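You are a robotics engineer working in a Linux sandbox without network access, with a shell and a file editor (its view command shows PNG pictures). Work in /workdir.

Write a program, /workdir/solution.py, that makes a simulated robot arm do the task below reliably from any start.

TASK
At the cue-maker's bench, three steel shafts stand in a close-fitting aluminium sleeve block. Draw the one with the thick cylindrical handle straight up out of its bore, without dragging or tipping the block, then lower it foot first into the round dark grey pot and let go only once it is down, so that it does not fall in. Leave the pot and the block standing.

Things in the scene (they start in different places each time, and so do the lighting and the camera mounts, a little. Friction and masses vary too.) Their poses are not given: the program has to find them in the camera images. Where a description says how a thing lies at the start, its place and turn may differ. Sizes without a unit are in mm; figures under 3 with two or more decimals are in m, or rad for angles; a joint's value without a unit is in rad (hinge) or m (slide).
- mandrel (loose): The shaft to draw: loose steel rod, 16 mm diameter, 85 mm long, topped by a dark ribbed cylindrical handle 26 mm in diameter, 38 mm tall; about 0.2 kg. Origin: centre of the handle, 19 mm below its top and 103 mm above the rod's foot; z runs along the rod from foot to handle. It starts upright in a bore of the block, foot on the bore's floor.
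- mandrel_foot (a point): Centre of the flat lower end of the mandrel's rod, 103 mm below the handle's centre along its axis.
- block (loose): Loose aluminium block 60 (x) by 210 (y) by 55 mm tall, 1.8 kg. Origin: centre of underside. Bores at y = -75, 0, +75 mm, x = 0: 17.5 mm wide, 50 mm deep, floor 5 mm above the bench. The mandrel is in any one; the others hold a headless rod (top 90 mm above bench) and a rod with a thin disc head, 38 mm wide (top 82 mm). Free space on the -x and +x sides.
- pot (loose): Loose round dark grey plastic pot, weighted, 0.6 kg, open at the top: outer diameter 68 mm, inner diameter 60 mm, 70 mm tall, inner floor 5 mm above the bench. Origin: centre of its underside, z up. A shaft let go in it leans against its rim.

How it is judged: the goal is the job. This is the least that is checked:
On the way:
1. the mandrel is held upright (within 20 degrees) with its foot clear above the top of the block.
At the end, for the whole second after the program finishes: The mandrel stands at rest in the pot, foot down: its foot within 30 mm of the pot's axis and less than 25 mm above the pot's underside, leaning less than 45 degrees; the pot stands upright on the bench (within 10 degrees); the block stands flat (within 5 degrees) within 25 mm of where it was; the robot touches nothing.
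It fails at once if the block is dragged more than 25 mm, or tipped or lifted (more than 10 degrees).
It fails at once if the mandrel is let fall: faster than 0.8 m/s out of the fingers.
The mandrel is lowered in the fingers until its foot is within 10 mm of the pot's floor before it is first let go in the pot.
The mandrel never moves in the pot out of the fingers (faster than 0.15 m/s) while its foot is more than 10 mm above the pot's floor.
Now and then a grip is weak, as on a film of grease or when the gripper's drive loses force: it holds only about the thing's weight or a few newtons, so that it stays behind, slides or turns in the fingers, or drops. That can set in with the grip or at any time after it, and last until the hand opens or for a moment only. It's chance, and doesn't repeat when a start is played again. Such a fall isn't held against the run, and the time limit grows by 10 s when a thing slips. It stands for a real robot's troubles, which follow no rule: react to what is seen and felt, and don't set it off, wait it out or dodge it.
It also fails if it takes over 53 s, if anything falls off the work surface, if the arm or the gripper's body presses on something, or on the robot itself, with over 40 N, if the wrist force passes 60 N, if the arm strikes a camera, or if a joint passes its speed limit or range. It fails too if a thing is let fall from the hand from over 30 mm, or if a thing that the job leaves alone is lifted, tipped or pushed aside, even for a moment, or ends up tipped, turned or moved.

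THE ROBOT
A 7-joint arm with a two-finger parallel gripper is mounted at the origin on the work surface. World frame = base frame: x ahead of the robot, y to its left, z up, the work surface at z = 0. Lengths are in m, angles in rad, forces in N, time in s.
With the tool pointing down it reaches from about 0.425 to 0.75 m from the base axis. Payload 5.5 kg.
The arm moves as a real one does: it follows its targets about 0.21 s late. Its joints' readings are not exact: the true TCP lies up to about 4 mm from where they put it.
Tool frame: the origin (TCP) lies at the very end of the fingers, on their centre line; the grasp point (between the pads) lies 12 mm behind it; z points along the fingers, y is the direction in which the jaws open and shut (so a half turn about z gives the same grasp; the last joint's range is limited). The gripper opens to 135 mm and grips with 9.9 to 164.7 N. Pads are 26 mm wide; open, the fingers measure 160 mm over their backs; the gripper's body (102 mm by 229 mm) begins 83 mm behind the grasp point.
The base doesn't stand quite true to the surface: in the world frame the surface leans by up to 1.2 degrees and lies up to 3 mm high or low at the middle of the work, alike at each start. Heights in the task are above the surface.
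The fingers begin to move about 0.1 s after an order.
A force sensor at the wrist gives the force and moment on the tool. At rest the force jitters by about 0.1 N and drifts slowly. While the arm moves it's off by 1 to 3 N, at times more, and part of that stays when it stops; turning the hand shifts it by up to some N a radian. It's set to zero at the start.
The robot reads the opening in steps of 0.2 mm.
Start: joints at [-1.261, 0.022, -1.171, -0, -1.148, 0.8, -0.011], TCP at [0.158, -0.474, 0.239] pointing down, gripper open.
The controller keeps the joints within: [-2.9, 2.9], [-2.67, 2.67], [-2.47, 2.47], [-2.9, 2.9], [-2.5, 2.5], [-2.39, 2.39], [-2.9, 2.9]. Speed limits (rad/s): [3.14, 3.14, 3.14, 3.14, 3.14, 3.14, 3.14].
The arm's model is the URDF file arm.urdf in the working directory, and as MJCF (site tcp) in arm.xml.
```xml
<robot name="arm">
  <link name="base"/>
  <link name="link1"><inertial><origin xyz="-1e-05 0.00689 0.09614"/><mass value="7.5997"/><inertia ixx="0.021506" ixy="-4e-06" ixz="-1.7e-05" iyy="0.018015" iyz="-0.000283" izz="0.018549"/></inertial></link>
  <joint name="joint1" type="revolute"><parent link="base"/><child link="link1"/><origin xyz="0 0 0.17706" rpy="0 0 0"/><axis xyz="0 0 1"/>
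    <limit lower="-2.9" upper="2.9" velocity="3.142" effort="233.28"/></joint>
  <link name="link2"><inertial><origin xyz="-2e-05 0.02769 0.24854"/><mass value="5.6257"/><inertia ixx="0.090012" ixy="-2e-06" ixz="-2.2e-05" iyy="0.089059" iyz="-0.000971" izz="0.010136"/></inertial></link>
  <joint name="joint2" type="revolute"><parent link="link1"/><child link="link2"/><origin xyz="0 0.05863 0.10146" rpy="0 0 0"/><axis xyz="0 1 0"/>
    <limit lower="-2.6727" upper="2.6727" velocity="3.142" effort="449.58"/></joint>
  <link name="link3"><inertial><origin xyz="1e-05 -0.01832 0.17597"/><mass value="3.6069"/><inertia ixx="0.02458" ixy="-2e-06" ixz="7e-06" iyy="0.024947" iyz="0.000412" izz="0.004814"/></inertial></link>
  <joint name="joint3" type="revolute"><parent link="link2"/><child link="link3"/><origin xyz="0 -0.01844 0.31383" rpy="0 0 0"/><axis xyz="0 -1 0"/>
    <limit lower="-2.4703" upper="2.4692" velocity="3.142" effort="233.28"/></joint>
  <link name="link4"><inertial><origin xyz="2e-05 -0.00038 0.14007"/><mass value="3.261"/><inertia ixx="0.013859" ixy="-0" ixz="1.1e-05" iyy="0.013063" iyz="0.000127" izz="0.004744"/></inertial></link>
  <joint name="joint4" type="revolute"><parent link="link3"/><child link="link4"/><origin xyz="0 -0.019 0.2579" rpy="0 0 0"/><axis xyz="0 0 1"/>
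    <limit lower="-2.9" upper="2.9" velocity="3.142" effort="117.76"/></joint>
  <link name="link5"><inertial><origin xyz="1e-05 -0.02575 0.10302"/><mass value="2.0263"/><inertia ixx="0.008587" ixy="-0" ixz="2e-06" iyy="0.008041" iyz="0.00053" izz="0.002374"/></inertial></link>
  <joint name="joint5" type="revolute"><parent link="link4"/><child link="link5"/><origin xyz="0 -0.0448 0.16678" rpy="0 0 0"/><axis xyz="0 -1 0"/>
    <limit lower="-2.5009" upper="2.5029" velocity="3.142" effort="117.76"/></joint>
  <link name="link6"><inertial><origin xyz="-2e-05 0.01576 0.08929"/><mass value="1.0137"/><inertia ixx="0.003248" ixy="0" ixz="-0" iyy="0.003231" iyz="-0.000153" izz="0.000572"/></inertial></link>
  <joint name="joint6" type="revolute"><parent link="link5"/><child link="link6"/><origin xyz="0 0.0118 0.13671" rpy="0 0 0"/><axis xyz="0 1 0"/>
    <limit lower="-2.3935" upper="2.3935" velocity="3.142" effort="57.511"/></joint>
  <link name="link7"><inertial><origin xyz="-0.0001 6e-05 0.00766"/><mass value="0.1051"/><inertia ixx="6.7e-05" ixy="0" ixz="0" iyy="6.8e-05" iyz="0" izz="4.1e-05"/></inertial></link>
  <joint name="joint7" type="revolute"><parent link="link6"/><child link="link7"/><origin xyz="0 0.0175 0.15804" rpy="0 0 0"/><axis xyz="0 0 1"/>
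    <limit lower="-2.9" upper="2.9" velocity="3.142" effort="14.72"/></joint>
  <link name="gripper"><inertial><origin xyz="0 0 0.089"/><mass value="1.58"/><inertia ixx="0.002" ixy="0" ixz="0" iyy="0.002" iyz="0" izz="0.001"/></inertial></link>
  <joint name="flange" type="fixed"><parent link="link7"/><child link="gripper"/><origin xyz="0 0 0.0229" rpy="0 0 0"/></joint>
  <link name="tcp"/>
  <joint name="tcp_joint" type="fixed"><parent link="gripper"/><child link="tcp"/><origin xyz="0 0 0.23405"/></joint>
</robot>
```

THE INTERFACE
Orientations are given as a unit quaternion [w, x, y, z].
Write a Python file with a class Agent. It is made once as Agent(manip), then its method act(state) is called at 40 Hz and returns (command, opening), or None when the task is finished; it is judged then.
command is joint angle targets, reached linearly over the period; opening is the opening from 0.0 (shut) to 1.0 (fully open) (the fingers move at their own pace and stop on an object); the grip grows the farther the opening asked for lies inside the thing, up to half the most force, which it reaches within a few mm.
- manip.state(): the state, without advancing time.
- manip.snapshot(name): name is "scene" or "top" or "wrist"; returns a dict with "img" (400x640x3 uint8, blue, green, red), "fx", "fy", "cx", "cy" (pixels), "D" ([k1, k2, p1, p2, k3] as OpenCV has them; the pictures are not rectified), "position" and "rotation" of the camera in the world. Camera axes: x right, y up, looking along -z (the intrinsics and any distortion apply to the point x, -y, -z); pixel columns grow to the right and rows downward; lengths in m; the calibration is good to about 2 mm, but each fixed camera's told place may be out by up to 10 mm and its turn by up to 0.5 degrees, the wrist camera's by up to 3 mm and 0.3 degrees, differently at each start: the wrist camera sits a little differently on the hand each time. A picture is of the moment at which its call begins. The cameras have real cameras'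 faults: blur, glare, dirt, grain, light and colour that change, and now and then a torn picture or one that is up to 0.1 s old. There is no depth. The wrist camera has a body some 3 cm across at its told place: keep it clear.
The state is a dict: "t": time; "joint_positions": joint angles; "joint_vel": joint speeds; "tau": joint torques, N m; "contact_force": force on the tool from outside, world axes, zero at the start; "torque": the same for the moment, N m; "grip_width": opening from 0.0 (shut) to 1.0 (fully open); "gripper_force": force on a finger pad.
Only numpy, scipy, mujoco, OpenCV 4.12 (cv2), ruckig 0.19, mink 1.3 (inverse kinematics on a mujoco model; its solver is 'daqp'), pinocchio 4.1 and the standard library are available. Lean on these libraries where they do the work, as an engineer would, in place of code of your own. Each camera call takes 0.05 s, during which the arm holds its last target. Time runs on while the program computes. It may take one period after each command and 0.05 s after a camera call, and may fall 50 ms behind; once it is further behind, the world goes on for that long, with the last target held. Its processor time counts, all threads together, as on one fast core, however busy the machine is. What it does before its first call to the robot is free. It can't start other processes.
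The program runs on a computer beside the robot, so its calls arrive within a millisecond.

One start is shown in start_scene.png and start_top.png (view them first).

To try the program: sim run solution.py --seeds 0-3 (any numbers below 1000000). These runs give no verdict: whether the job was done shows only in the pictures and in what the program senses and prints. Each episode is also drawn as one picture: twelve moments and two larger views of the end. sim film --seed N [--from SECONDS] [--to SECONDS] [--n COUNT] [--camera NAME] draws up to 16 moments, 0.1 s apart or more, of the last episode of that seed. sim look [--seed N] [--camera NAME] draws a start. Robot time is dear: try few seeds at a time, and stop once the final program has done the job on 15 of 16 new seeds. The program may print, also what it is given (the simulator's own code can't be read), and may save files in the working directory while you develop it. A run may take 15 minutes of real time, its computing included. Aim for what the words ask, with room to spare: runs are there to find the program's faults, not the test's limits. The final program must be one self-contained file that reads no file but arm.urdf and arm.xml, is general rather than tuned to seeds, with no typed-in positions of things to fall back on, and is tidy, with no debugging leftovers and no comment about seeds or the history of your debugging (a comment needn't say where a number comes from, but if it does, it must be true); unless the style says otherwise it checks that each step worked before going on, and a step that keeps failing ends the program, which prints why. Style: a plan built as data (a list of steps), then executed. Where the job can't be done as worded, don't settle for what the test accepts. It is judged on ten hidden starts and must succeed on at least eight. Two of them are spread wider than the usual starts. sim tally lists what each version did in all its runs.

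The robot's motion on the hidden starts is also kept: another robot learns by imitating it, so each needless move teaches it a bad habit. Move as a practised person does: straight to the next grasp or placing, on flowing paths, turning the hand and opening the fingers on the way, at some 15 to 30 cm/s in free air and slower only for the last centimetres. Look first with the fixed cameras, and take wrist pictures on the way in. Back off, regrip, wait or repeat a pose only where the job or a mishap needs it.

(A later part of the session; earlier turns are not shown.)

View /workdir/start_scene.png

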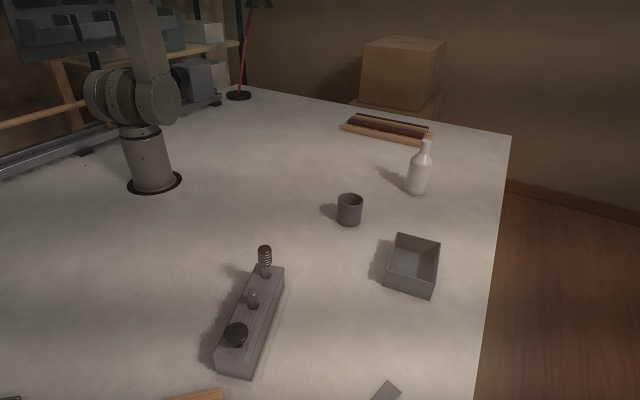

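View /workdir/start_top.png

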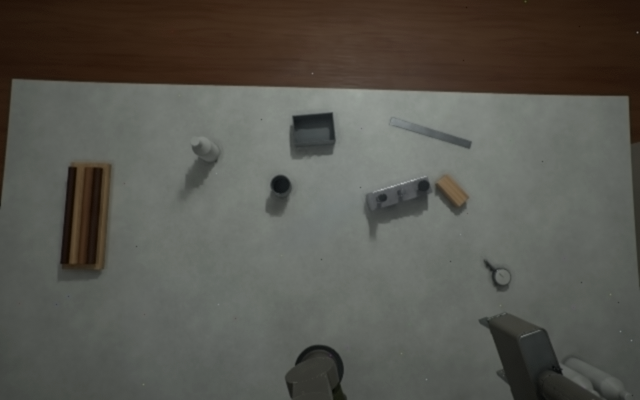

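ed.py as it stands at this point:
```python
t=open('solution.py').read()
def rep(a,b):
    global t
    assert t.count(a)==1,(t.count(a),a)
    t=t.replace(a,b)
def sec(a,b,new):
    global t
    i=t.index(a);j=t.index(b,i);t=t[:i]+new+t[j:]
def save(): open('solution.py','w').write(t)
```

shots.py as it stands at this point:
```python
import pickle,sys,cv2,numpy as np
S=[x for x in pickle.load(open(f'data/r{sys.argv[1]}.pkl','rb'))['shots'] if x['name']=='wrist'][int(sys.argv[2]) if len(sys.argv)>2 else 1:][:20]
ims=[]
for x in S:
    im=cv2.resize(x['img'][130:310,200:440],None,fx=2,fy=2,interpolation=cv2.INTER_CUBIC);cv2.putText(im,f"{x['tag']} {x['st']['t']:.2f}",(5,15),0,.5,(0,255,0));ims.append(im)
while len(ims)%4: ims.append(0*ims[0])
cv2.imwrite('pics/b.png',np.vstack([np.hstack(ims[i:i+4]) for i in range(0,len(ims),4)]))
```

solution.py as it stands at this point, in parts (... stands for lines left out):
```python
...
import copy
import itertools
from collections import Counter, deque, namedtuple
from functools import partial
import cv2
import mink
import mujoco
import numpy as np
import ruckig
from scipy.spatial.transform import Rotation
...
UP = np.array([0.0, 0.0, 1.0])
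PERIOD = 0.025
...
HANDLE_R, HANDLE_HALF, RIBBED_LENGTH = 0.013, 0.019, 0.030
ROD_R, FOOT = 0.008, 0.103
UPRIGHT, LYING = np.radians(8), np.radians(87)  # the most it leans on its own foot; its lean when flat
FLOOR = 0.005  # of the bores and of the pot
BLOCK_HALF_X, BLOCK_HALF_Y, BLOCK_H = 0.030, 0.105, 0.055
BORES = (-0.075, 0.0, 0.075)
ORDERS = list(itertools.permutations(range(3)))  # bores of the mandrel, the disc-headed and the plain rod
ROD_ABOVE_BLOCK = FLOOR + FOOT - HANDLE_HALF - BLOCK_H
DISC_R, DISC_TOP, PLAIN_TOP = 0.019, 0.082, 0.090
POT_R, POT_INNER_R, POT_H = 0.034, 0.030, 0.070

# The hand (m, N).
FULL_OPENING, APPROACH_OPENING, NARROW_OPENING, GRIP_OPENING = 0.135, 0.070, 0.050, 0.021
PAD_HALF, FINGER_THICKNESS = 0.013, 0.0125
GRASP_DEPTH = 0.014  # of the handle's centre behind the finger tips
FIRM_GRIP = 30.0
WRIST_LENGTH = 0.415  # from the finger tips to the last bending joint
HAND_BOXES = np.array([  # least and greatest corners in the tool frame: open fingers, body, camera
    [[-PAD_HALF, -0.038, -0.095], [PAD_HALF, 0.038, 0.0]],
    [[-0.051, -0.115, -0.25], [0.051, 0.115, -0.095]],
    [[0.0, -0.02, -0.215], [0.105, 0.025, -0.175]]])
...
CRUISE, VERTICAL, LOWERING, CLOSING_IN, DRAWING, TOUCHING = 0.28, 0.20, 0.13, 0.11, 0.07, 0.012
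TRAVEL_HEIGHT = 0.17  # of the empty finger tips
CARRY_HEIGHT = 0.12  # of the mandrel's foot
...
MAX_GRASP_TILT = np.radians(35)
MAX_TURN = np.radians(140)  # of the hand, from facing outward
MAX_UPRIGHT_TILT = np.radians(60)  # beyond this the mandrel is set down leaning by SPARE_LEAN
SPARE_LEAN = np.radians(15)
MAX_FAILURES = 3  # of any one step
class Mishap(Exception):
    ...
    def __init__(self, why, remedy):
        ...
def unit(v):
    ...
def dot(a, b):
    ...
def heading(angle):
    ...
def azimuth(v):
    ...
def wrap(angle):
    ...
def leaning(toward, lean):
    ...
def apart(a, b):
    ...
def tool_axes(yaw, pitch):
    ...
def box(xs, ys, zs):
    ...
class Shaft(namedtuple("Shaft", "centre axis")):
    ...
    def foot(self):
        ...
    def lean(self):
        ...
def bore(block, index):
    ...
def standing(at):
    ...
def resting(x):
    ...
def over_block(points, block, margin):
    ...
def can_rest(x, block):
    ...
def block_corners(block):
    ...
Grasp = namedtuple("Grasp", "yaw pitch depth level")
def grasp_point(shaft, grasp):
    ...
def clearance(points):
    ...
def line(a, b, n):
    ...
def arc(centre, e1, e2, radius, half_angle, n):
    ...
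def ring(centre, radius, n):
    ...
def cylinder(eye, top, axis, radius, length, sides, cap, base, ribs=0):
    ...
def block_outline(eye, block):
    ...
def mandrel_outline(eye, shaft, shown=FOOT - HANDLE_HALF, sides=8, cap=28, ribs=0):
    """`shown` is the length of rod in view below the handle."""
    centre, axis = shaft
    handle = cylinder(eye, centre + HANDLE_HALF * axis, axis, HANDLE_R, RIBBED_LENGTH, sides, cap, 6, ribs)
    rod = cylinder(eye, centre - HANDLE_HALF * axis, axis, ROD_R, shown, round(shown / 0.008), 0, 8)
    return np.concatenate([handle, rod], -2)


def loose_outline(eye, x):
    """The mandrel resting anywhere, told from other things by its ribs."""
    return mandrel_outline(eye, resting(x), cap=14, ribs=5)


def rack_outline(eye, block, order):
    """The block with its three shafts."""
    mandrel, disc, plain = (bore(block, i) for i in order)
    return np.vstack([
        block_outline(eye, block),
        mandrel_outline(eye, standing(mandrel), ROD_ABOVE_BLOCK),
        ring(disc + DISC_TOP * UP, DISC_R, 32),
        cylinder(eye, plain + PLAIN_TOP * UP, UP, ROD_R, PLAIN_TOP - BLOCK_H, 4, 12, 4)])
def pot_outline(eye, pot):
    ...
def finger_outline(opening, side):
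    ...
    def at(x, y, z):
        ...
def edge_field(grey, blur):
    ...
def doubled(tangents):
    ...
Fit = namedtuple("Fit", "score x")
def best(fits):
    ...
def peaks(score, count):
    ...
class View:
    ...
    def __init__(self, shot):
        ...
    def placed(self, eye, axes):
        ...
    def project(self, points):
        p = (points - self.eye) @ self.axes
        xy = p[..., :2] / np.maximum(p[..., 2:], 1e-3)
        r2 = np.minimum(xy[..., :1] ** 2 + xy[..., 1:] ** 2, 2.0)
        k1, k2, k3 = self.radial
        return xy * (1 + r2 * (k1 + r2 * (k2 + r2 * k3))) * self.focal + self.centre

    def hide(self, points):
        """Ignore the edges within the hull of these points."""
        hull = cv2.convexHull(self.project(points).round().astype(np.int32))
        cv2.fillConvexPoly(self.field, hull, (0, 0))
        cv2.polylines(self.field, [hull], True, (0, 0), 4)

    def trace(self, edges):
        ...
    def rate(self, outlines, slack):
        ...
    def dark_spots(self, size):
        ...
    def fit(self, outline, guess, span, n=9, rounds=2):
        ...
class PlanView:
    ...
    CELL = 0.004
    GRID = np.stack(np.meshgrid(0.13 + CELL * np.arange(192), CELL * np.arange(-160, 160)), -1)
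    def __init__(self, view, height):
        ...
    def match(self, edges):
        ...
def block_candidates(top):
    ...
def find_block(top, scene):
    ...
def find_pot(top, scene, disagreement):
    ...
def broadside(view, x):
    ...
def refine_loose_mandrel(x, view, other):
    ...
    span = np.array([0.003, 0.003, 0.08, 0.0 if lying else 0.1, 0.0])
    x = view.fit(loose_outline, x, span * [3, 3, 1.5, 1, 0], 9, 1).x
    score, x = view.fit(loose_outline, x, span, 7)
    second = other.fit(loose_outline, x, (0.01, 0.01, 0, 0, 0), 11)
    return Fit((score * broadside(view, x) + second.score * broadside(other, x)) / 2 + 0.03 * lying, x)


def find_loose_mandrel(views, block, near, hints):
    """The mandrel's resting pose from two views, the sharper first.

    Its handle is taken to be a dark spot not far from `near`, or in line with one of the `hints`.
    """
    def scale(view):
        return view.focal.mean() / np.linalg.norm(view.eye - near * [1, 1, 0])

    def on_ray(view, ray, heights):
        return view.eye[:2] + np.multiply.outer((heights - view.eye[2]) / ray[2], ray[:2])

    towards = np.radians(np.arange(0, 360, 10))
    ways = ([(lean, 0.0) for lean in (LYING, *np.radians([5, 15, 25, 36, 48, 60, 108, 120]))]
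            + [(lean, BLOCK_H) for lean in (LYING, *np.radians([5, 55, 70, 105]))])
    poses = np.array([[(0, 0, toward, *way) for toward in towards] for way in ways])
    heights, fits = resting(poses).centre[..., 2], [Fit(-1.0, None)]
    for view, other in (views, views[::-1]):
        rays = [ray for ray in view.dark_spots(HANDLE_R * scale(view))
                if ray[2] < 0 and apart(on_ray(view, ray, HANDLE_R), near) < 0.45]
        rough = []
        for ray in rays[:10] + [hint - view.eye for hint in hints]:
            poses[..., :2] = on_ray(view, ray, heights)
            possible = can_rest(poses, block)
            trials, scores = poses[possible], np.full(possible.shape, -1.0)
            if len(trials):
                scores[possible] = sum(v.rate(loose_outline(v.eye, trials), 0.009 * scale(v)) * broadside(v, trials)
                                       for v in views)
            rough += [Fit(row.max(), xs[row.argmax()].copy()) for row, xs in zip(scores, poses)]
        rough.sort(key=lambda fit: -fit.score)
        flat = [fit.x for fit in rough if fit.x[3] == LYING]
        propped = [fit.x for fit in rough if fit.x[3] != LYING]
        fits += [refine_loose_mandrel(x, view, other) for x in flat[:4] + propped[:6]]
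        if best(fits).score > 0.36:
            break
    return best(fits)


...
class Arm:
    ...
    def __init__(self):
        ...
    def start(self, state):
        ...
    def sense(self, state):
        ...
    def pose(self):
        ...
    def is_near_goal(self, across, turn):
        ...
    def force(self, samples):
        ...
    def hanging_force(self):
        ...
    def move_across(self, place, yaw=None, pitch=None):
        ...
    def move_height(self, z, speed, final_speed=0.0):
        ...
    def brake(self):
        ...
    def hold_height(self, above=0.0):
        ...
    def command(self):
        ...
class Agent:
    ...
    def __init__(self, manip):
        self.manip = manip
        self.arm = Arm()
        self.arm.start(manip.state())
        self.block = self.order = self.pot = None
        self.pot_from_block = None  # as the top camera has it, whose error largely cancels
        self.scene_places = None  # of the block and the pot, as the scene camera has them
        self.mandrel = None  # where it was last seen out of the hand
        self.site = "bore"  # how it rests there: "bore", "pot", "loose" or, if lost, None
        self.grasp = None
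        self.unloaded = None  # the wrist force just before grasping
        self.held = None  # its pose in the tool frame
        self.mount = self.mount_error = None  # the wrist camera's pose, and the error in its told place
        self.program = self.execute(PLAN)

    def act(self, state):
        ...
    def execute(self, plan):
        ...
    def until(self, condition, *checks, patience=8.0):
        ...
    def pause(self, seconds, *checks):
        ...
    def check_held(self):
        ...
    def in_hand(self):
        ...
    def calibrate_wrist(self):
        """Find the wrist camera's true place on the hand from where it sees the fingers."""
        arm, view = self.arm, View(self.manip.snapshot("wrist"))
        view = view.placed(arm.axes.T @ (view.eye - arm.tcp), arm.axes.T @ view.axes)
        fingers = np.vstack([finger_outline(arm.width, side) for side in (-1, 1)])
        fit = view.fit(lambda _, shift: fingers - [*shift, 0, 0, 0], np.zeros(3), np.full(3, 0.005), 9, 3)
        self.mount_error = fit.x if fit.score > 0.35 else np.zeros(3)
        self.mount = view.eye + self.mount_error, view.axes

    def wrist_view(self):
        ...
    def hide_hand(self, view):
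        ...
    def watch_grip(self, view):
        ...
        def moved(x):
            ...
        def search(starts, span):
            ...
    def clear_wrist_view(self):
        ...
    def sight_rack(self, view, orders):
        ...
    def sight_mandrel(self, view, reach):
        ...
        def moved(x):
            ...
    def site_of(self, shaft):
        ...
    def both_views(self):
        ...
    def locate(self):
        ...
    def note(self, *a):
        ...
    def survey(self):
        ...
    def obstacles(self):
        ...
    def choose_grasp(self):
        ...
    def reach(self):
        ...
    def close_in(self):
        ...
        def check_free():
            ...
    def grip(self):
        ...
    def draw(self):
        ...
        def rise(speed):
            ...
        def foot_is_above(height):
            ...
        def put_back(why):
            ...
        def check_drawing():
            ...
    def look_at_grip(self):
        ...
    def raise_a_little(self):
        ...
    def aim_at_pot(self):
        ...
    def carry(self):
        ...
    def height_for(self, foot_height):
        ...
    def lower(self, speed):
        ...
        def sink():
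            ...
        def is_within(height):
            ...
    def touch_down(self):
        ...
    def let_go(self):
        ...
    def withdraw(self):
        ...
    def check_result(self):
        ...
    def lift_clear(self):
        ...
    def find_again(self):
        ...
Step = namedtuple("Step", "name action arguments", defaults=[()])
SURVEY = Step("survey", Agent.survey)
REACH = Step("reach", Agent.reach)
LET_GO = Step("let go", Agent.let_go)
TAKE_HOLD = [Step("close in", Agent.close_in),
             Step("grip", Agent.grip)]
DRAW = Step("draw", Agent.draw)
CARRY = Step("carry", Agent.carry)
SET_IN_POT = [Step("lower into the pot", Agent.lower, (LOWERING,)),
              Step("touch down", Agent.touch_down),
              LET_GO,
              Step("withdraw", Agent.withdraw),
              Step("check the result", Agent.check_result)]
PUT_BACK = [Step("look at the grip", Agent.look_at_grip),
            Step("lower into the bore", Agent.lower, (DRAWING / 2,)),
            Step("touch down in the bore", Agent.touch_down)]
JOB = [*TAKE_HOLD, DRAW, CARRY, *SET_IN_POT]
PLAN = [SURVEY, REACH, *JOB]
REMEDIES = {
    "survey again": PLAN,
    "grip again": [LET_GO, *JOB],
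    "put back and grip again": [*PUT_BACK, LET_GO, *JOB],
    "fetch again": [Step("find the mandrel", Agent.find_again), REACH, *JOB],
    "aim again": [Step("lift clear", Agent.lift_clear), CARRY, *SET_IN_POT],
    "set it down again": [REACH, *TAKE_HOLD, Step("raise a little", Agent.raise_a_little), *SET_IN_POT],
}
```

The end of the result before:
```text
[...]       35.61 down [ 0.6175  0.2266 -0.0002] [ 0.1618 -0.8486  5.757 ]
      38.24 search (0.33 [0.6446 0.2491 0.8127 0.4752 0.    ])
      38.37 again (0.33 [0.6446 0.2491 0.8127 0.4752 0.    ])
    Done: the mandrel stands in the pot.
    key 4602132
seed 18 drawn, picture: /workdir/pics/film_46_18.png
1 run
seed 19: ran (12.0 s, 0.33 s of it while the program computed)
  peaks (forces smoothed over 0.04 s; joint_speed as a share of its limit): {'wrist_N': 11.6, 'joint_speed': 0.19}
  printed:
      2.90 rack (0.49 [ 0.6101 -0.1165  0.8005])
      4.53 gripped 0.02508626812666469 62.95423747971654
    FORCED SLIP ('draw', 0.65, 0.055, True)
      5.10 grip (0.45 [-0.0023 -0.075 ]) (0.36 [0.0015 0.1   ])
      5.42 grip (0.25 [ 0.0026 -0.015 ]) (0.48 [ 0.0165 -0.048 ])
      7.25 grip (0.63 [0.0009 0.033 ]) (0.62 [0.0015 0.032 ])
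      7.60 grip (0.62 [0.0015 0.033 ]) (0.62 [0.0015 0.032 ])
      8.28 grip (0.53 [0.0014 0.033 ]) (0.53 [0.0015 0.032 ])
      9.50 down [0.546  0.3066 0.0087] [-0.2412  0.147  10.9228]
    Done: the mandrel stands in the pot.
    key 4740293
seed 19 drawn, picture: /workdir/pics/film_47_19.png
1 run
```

```bash
cd /workdir; python3 plot.py 18:12:23 18:29:37; python3 - <<'E'
import pickle,cv2,numpy as np
S=[x for x in pickle.load(open('data/r18.pkl','rb'))['shots'] if x['name']=='wrist' and x['st']['t']>8.6]
S=[S[i] for i in np.linspace(0,len(S)-1,24).astype(int)];ims=[]
for x in S:
    im=cv2.resize(x['img'][110:310,230:430],(320,320),interpolation=cv2.INTER_CUBIC);cv2.putText(im,f"{x['tag']} {x['st']['t']:.2f}",(5,15),0,.5,(0,255,0));ims.append(im)
cv2.imwrite('pics/b.png',np.vstack([np.hstack(ims[i:i+6]) for i in range(0,24,6)]))
E
grep ' pot (' run.log | head -3; sim film --seed 18 --from 12.5 --to 22 --n 16 --camera scene
```

View /workdir/pics/film_46_18.png

View /workdir/pics/b.png

View /workdir/pics/a.png

```text
      7.25 pot (0.71 [0.546  0.3063]) [0.0038 0.0086]
      7.42 pot (0.70 [0.5457 0.3049]) [0.0035 0.0073]
      7.60 pot (0.70 [0.5448 0.3044]) [0.0026 0.0068]
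picture: /workdir/pics/part_2_18.png
```

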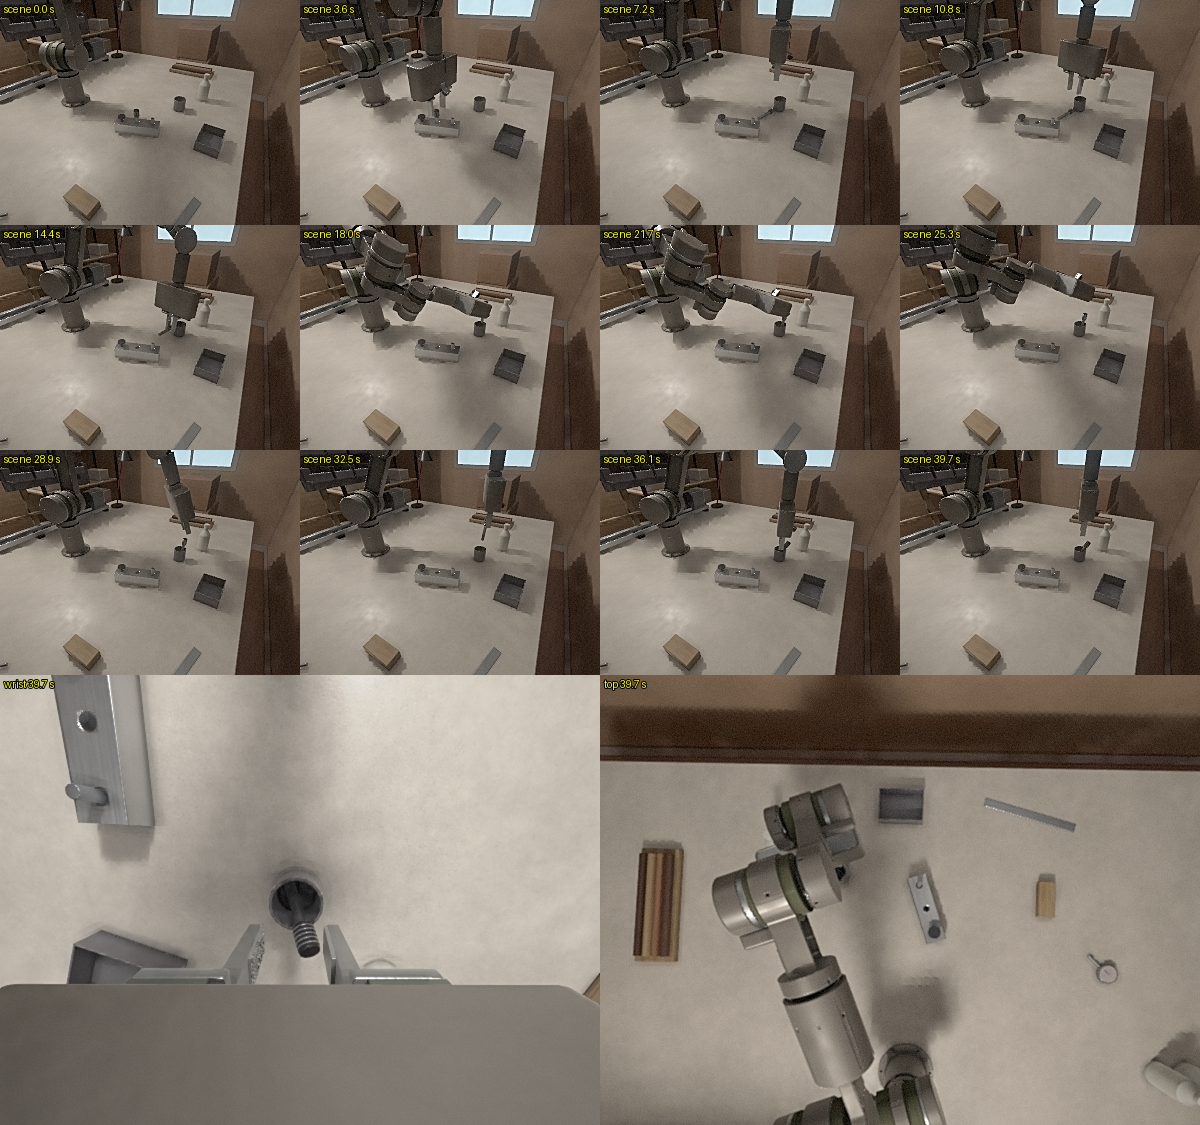

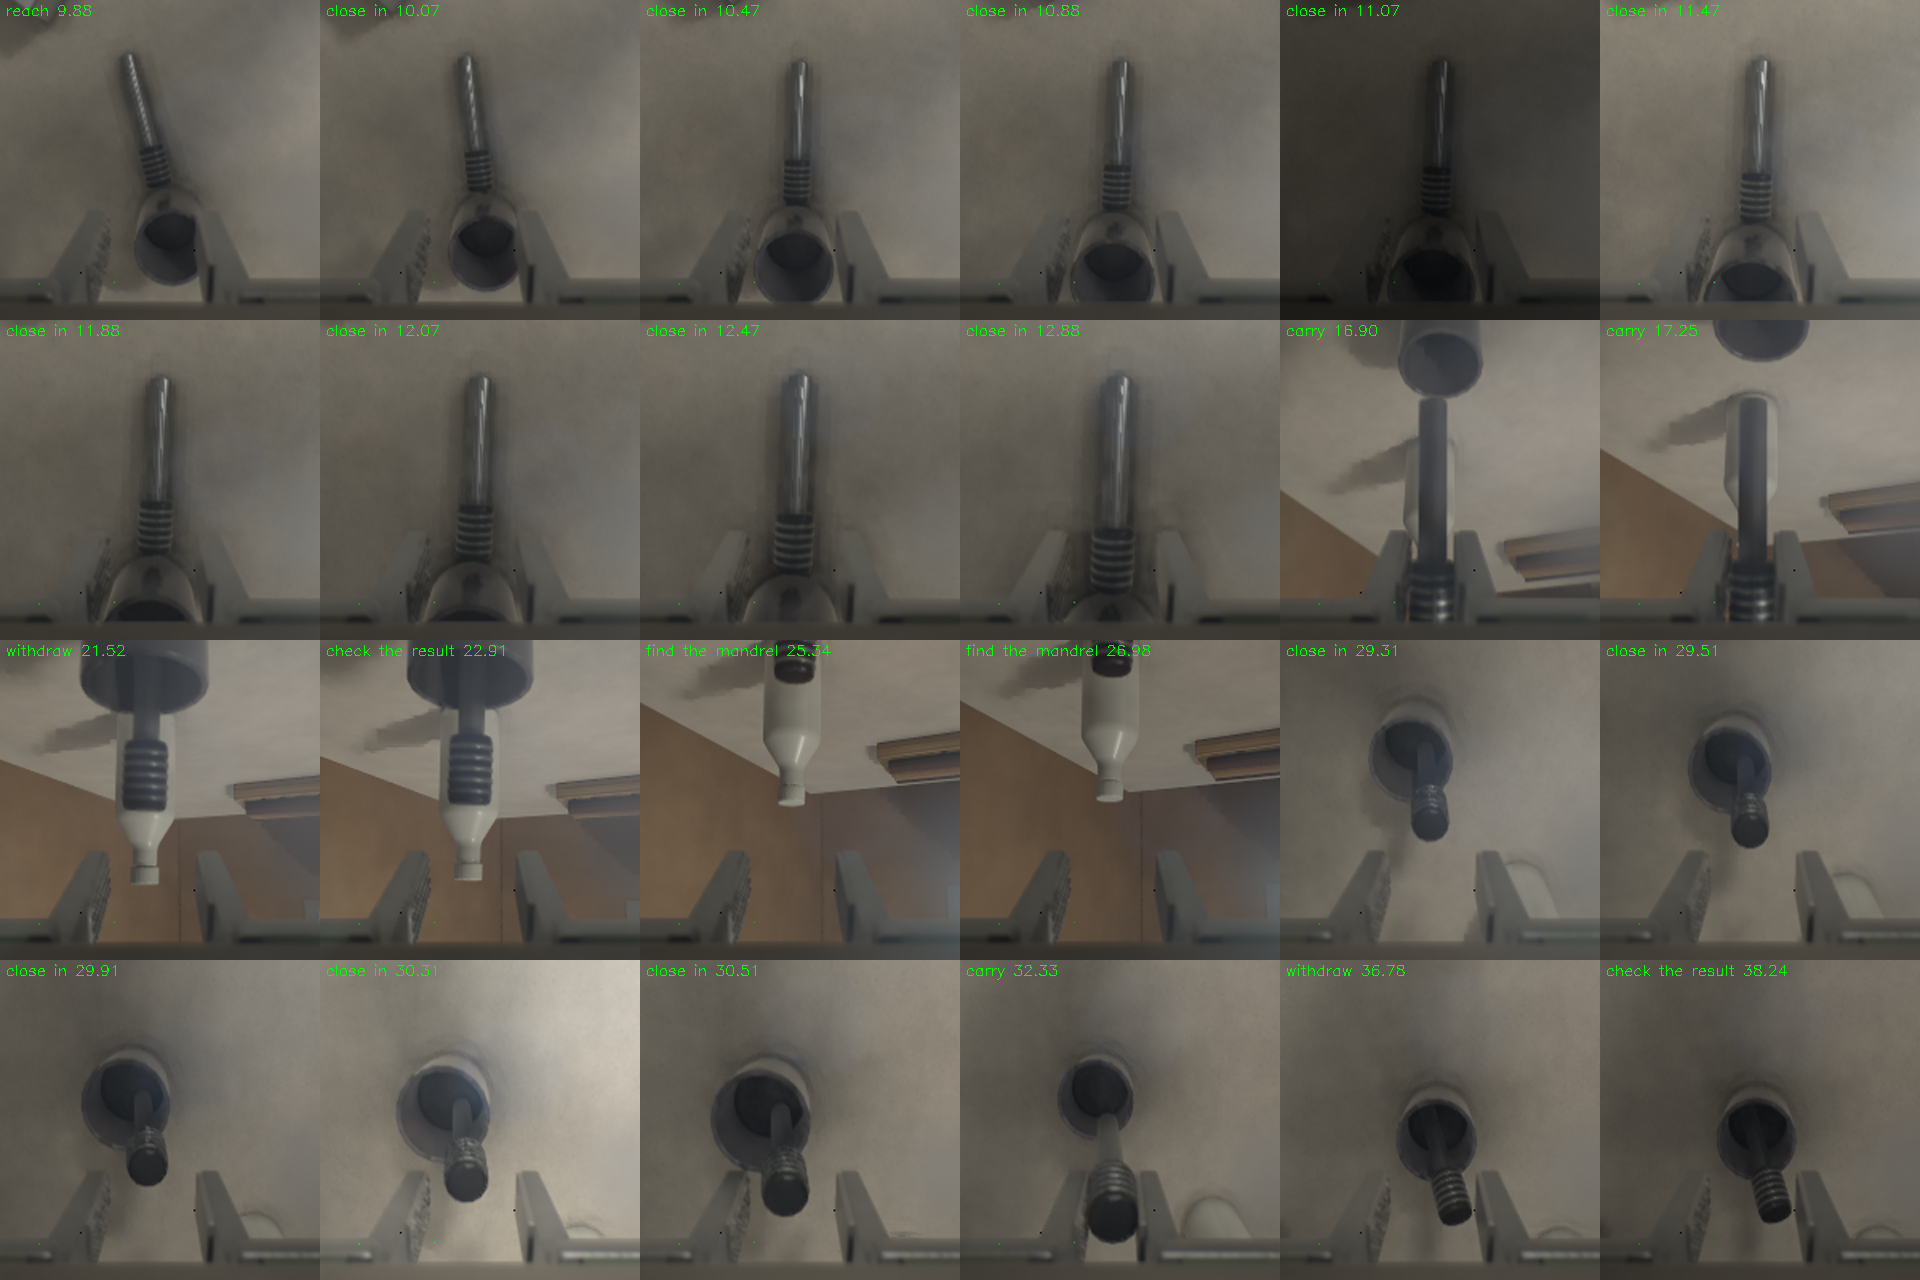

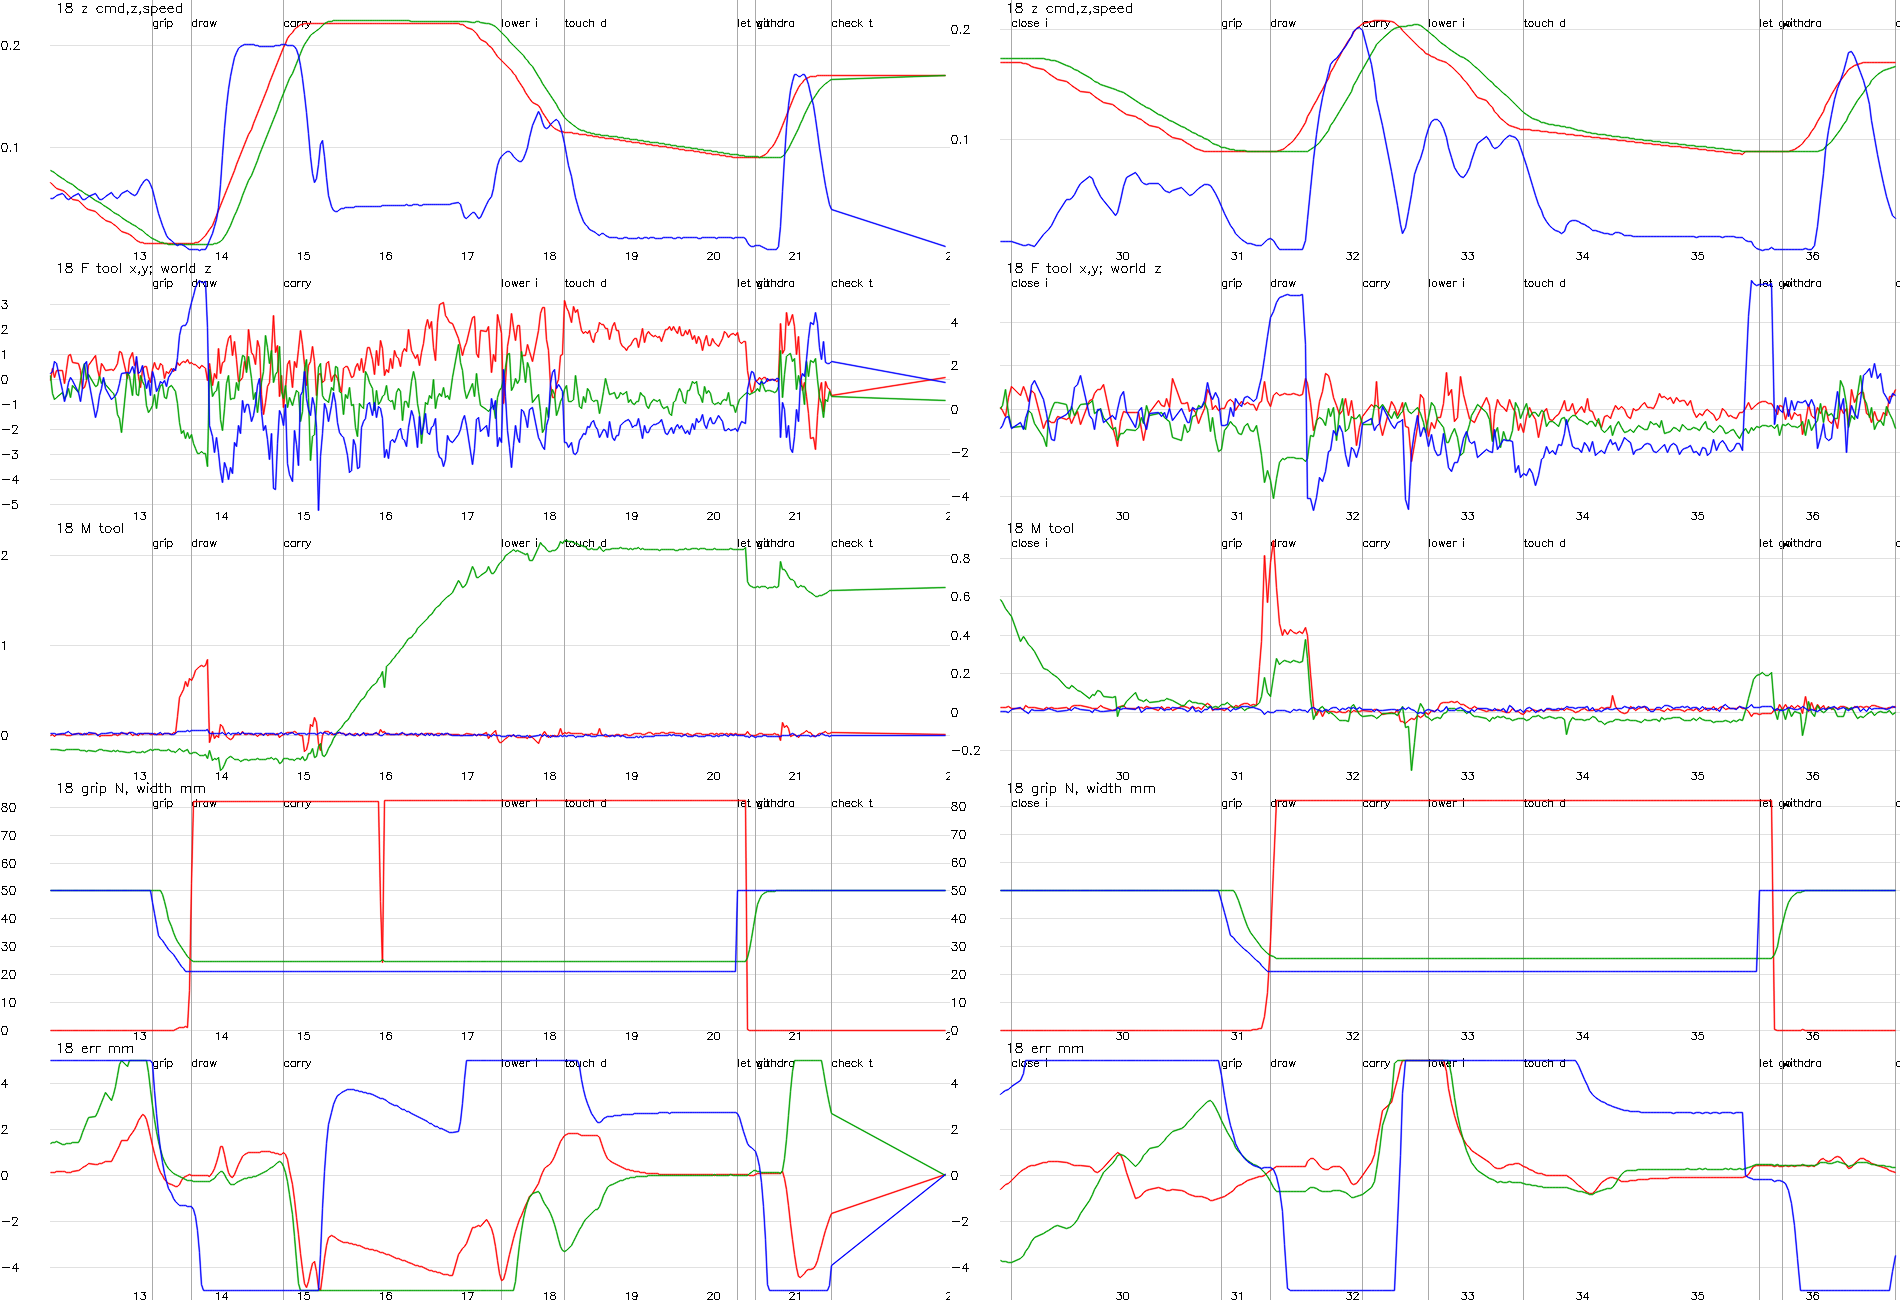

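```bash
cd /workdir; python3 - <<'E'
from ed import *
rep('''def loose_outline(eye, x):
    """The mandrel resting anywhere, told from other things by its ribs."""
    return mandrel_outline(eye, resting(x), cap=14, ribs=5)''','''def loose_outline(eye, x):
    """The mandrel resting anywhere, told from other things by its ribs."""
    return mandrel_outline(eye, resting(x), cap=10, ribs=4)


def potted_outline(eye, x):
    """The part of the mandrel that stands above the pot."""
    return mandrel_outline(eye, resting(x), ROD_ABOVE_POT, cap=14, ribs=4)''')
rep('''POT_R, POT_INNER_R, POT_H = 0.034, 0.030, 0.070
''','''POT_R, POT_INNER_R, POT_H = 0.034, 0.030, 0.070
ROD_ABOVE_POT = FLOOR + FOOT - HANDLE_HALF - POT_H
''')
rep('''def find_loose_mandrel(views, block, near, hints):
    """The mandrel's resting pose from two views, the sharper first.

    Its handle is taken to be a dark spot not far from `near`, or in line with one of the `hints`.
    """
    def scale(view):
        return view.focal.mean() / np.linalg.norm(view.eye - near * [1, 1, 0])

''','''def find_potted_mandrel(views, pot):
    """The mandrel's resting pose if it is in the pot, upright or leaning on the rim."""
    play, poses = POT_INNER_R - ROD_R, []
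    for toward, offset in itertools.product(np.radians(np.arange(0, 360, 12)), np.linspace(-play, play, 6)):
        foot = np.array([*pot, 0]) + offset * heading(toward)
        for lean in (0.0, np.arctan2(play - offset, POT_H - FLOOR)):
            poses.append([*(foot + FOOT * leaning(toward, lean))[:2], toward, lean, FLOOR])
    poses = np.array(poses)
    scores = sum(view.rate(potted_outline(view.eye, poses), 0.005 * view.scale(pot)) * broadside(view, poses)
                 for view in views) / len(views)
    x = views[0].fit(potted_outline, poses[scores.argmax()], (0.005, 0.005, 0, 0, 0)).x
    return Fit(scores.max(), x)


def find_loose_mandrel(views, block, near):
    """The mandrel's resting pose from two views, the sharper first.

    Its handle is taken to be a dark spot not far from `near`.
    """
''')
rep('HANDLE_R * scale(view)','HANDLE_R * view.scale(near)')
rep('0.009 * scale(v)','0.009 * v.scale(near)')
rep('rays[:10] + [hint - view.eye for hint in hints]:','rays[:10]:')
rep('''    def hide(self, points):''','''    def scale(self, place):
        """Pixels to the metre at a place on the bench."""
        return self.focal.mean() / np.linalg.norm(self.eye - [place[0], place[1], 0])

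    def hide(self, points):''')
save()
E
cat > t11.py <<'E'
import pickle,types,time,sys
from solution import *
np.set_printoptions(precision=3,suppress=True,linewidth=200)
def load(f):
    d=pickle.load(open(f'data/{f}.pkl','rb'));a=Agent.__new__(Agent);a.held=None;a.note=lambda *x:0
    for k in('block','order','mount','mount_error','pot'): setattr(a,k,d[k])
    top,sc=View(d['shots'][1]),View(d['shots'][2]);b=find_block(top,sc);p=find_pot(top,sc,(b.x[1]-b.x[0])[:2]);a.scene_places=np.array([b.x[1][:2],p.x[1]]);return a,d['shots']
for f in ('r18','r16','r6','r9','r11','drop7','drop9'):
    a,S=load(f)
    for i in range(3,len(S)):
        if S[i]['name']=='scene':
            x=S[i-1] if S[i-1]['name']=='wrist' else S[i-2]
            a.arm=types.SimpleNamespace(tcp=x['p'],axes=x['R'],width=x['width']);a.manip=types.SimpleNamespace(snapshot=lambda n:S[i] if n=='scene' else x)
            V=a.both_views();t=time.process_time();r=find_potted_mandrel(V,a.pot);print(f,x['tag'],round(x['st']['t'],1),round(r.score,2),r.x,round(time.process_time()-t,2))
for f,t0,t1,x0 in (('r18',9.8,13,[.5925,.1663,1.2328,LYING,0]),('r11',9.8,13,[.5688,-.1142,1.8821,LYING,0]),('r6',9.5,11,[.5148,-.1453,1.4952,LYING,.055]),('r7',10,12,[.4956,.0647,1.9732,LYING,0])):
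  a,S=load(f)
  for name,o in (('cap28',lambda e,x:mandrel_outline(e,resting(x))),('cap8',lambda e,x:mandrel_outline(e,resting(x),cap=8)),('loose',loose_outline)):
    R=[]
    for x in [x for x in S if x['name']=='wrist' and t0<x['st']['t']<t1][::2]:
        a.arm=types.SimpleNamespace(tcp=x['p'],axes=x['R'],width=x['width']);a.manip=types.SimpleNamespace(snapshot=lambda n:x)
        r=a.clear_wrist_view().fit(o,x0,(.018,.018,.12,0,0),13,3);d=(r.x[:2]-x0[:2])*1000;R.append(f'{r.score:.2f}({d@heading(x0[2])[:2]:.0f},{d@heading(x0[2]+1.57)[:2]:.0f})')
    print(f,name,*R)
E
OMP_NUM_THREADS=1 python3 t11.py
```

```text
r18 find the mandrel 7.3 0.13 [0.597 0.208 3.77  0.135 0.005] 0.07
r18 find the mandrel 8.6 0.12 [0.596 0.209 3.979 0.135 0.005] 0.07
r18 withdraw 21.5 0.32 [0.625 0.247 1.047 0.135 0.005] 0.07
r18 check the result 22.9 0.35 [0.625 0.248 1.047 0.135 0.005] 0.06
r18 find the mandrel 25.3 0.4 [0.628 0.252 1.047 0.135 0.005] 0.06
r18 find the mandrel 27.0 0.39 [0.628 0.252 1.047 0.135 0.005] 0.06
r18 withdraw 36.8 0.3 [0.643 0.249 0.628 0.595 0.005] 0.07
r18 check the result 38.2 0.31 [0.642 0.249 0.628 0.496 0.005] 0.06
r16 find the mandrel 8.2 0.36 [0.643 0.255 0.628 0.496 0.005] 0.08
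r16 find the mandrel 9.4 0.37 [0.644 0.255 0.628 0.595 0.005] 0.07
r16 withdraw 16.3 0.35 [0.644 0.255 0.628 0.595 0.005] 0.07
r16 check the result 17.5 0.34 [0.644 0.255 0.628 0.595 0.005] 0.05
r6 find the mandrel 6.4 0.14 [0.524 0.302 5.027 0.595 0.005] 0.09
r6 find the mandrel 7.0 0.13 [0.501 0.305 4.189 0.595 0.005] 0.09
r6 withdraw 17.8 0.25 [0.518 0.372 1.676 0.496 0.005] 0.07
r6 check the result 20.1 0.25 [0.517 0.371 1.466 0.496 0.005] 0.07
r9 find the mandrel 7.9 0.1 [0.5   0.214 0.    0.    0.005] 0.06
r9 find the mandrel 8.8 0.11 [0.515 0.19  1.257 0.    0.005] 0.07
r11 find the mandrel 6.5 0.11 [0.465 0.276 4.398 0.496 0.005] 0.07
r11 find the mandrel 7.3 0.11 [0.464 0.273 4.398 0.496 0.005] 0.07
drop7 find the mandrel 7.5 0.15 [0.405 0.273 1.466 0.    0.005] 0.05
drop7 find the mandrel 8.3 0.15 [0.397 0.273 1.047 0.    0.005] 0.06
drop7 find the mandrel 9.1 0.15 [0.405 0.273 1.676 0.    0.005] 0.07
drop7 find the mandrel 9.9 0.15 [0.396 0.271 1.047 0.    0.005] 0.07
drop9 find the mandrel 8.1 0.13 [0.519 0.192 1.257 0.    0.005] 0.07
drop9 find the mandrel 8.9 0.14 [0.519 0.192 1.257 0.    0.005] 0.07
drop9 find the mandrel 9.7 0.12 [0.52  0.194 1.257 0.    0.005] 0.07
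drop9 find the mandrel 10.5 0.12 [0.52  0.195 1.466 0.    0.005] 0.07
r18 cap28 0.38(3,-1) 0.36(-3,0) 0.35(-10,1) 0.34(-10,-0) 0.35(-9,-0) 0.33(-16,0) 0.34(-16,0) 0.32(-16,0)
r18 cap8 0.40(2,-0) 0.40(2,-0) 0.41(1,0) 0.35(2,0) 0.37(3,0) 0.35(3,0) 0.28(4,5) 0.30(4,-2)
r18 loose 0.42(4,-0) 0.42(1,-1) 0.41(1,0) 0.37(4,0) 0.39(1,1) 0.40(4,-0) 0.34(4,-1) 0.37(4,-2)
r11 cap28 0.57(6,-11) 0.59(6,-11) 0.55(6,-11) 0.54(5,-11) 0.53(5,-11) 0.48(5,-11) 0.52(5,1) 0.57(5,0)
r11 cap8 0.54(5,-11) 0.56(5,-11) 0.52(5,-11) 0.52(5,-11) 0.52(5,-11) 0.55(5,1) 0.51(5,1) 0.56(5,0)
r11 loose 0.44(5,-5) 0.43(5,-5) 0.48(5,2) 0.49(5,2) 0.51(4,1) 0.53(4,1) 0.54(4,1) 0.57(4,0)
r6 cap28 0.43(13,1) 0.45(12,1) 0.47(12,1) 0.48(12,1)
r6 cap8 0.36(13,1) 0.38(12,1) 0.38(12,1) 0.40(12,1)
r6 loose 0.32(11,1) 0.35(12,2) 0.37(12,1) 0.44(11,2)
r7 cap28 0.52(6,7) 0.53(3,8) 0.50(3,7) 0.45(3,12) 0.49(2,2)
r7 cap8 0.49(4,8) 0.51(3,7) 0.48(3,14) 0.45(2,12) 0.48(2,2)
r7 loose 0.42(2,13) 0.44(2,8) 0.42(2,13) 0.40(2,12) 0.51(1,1)
```

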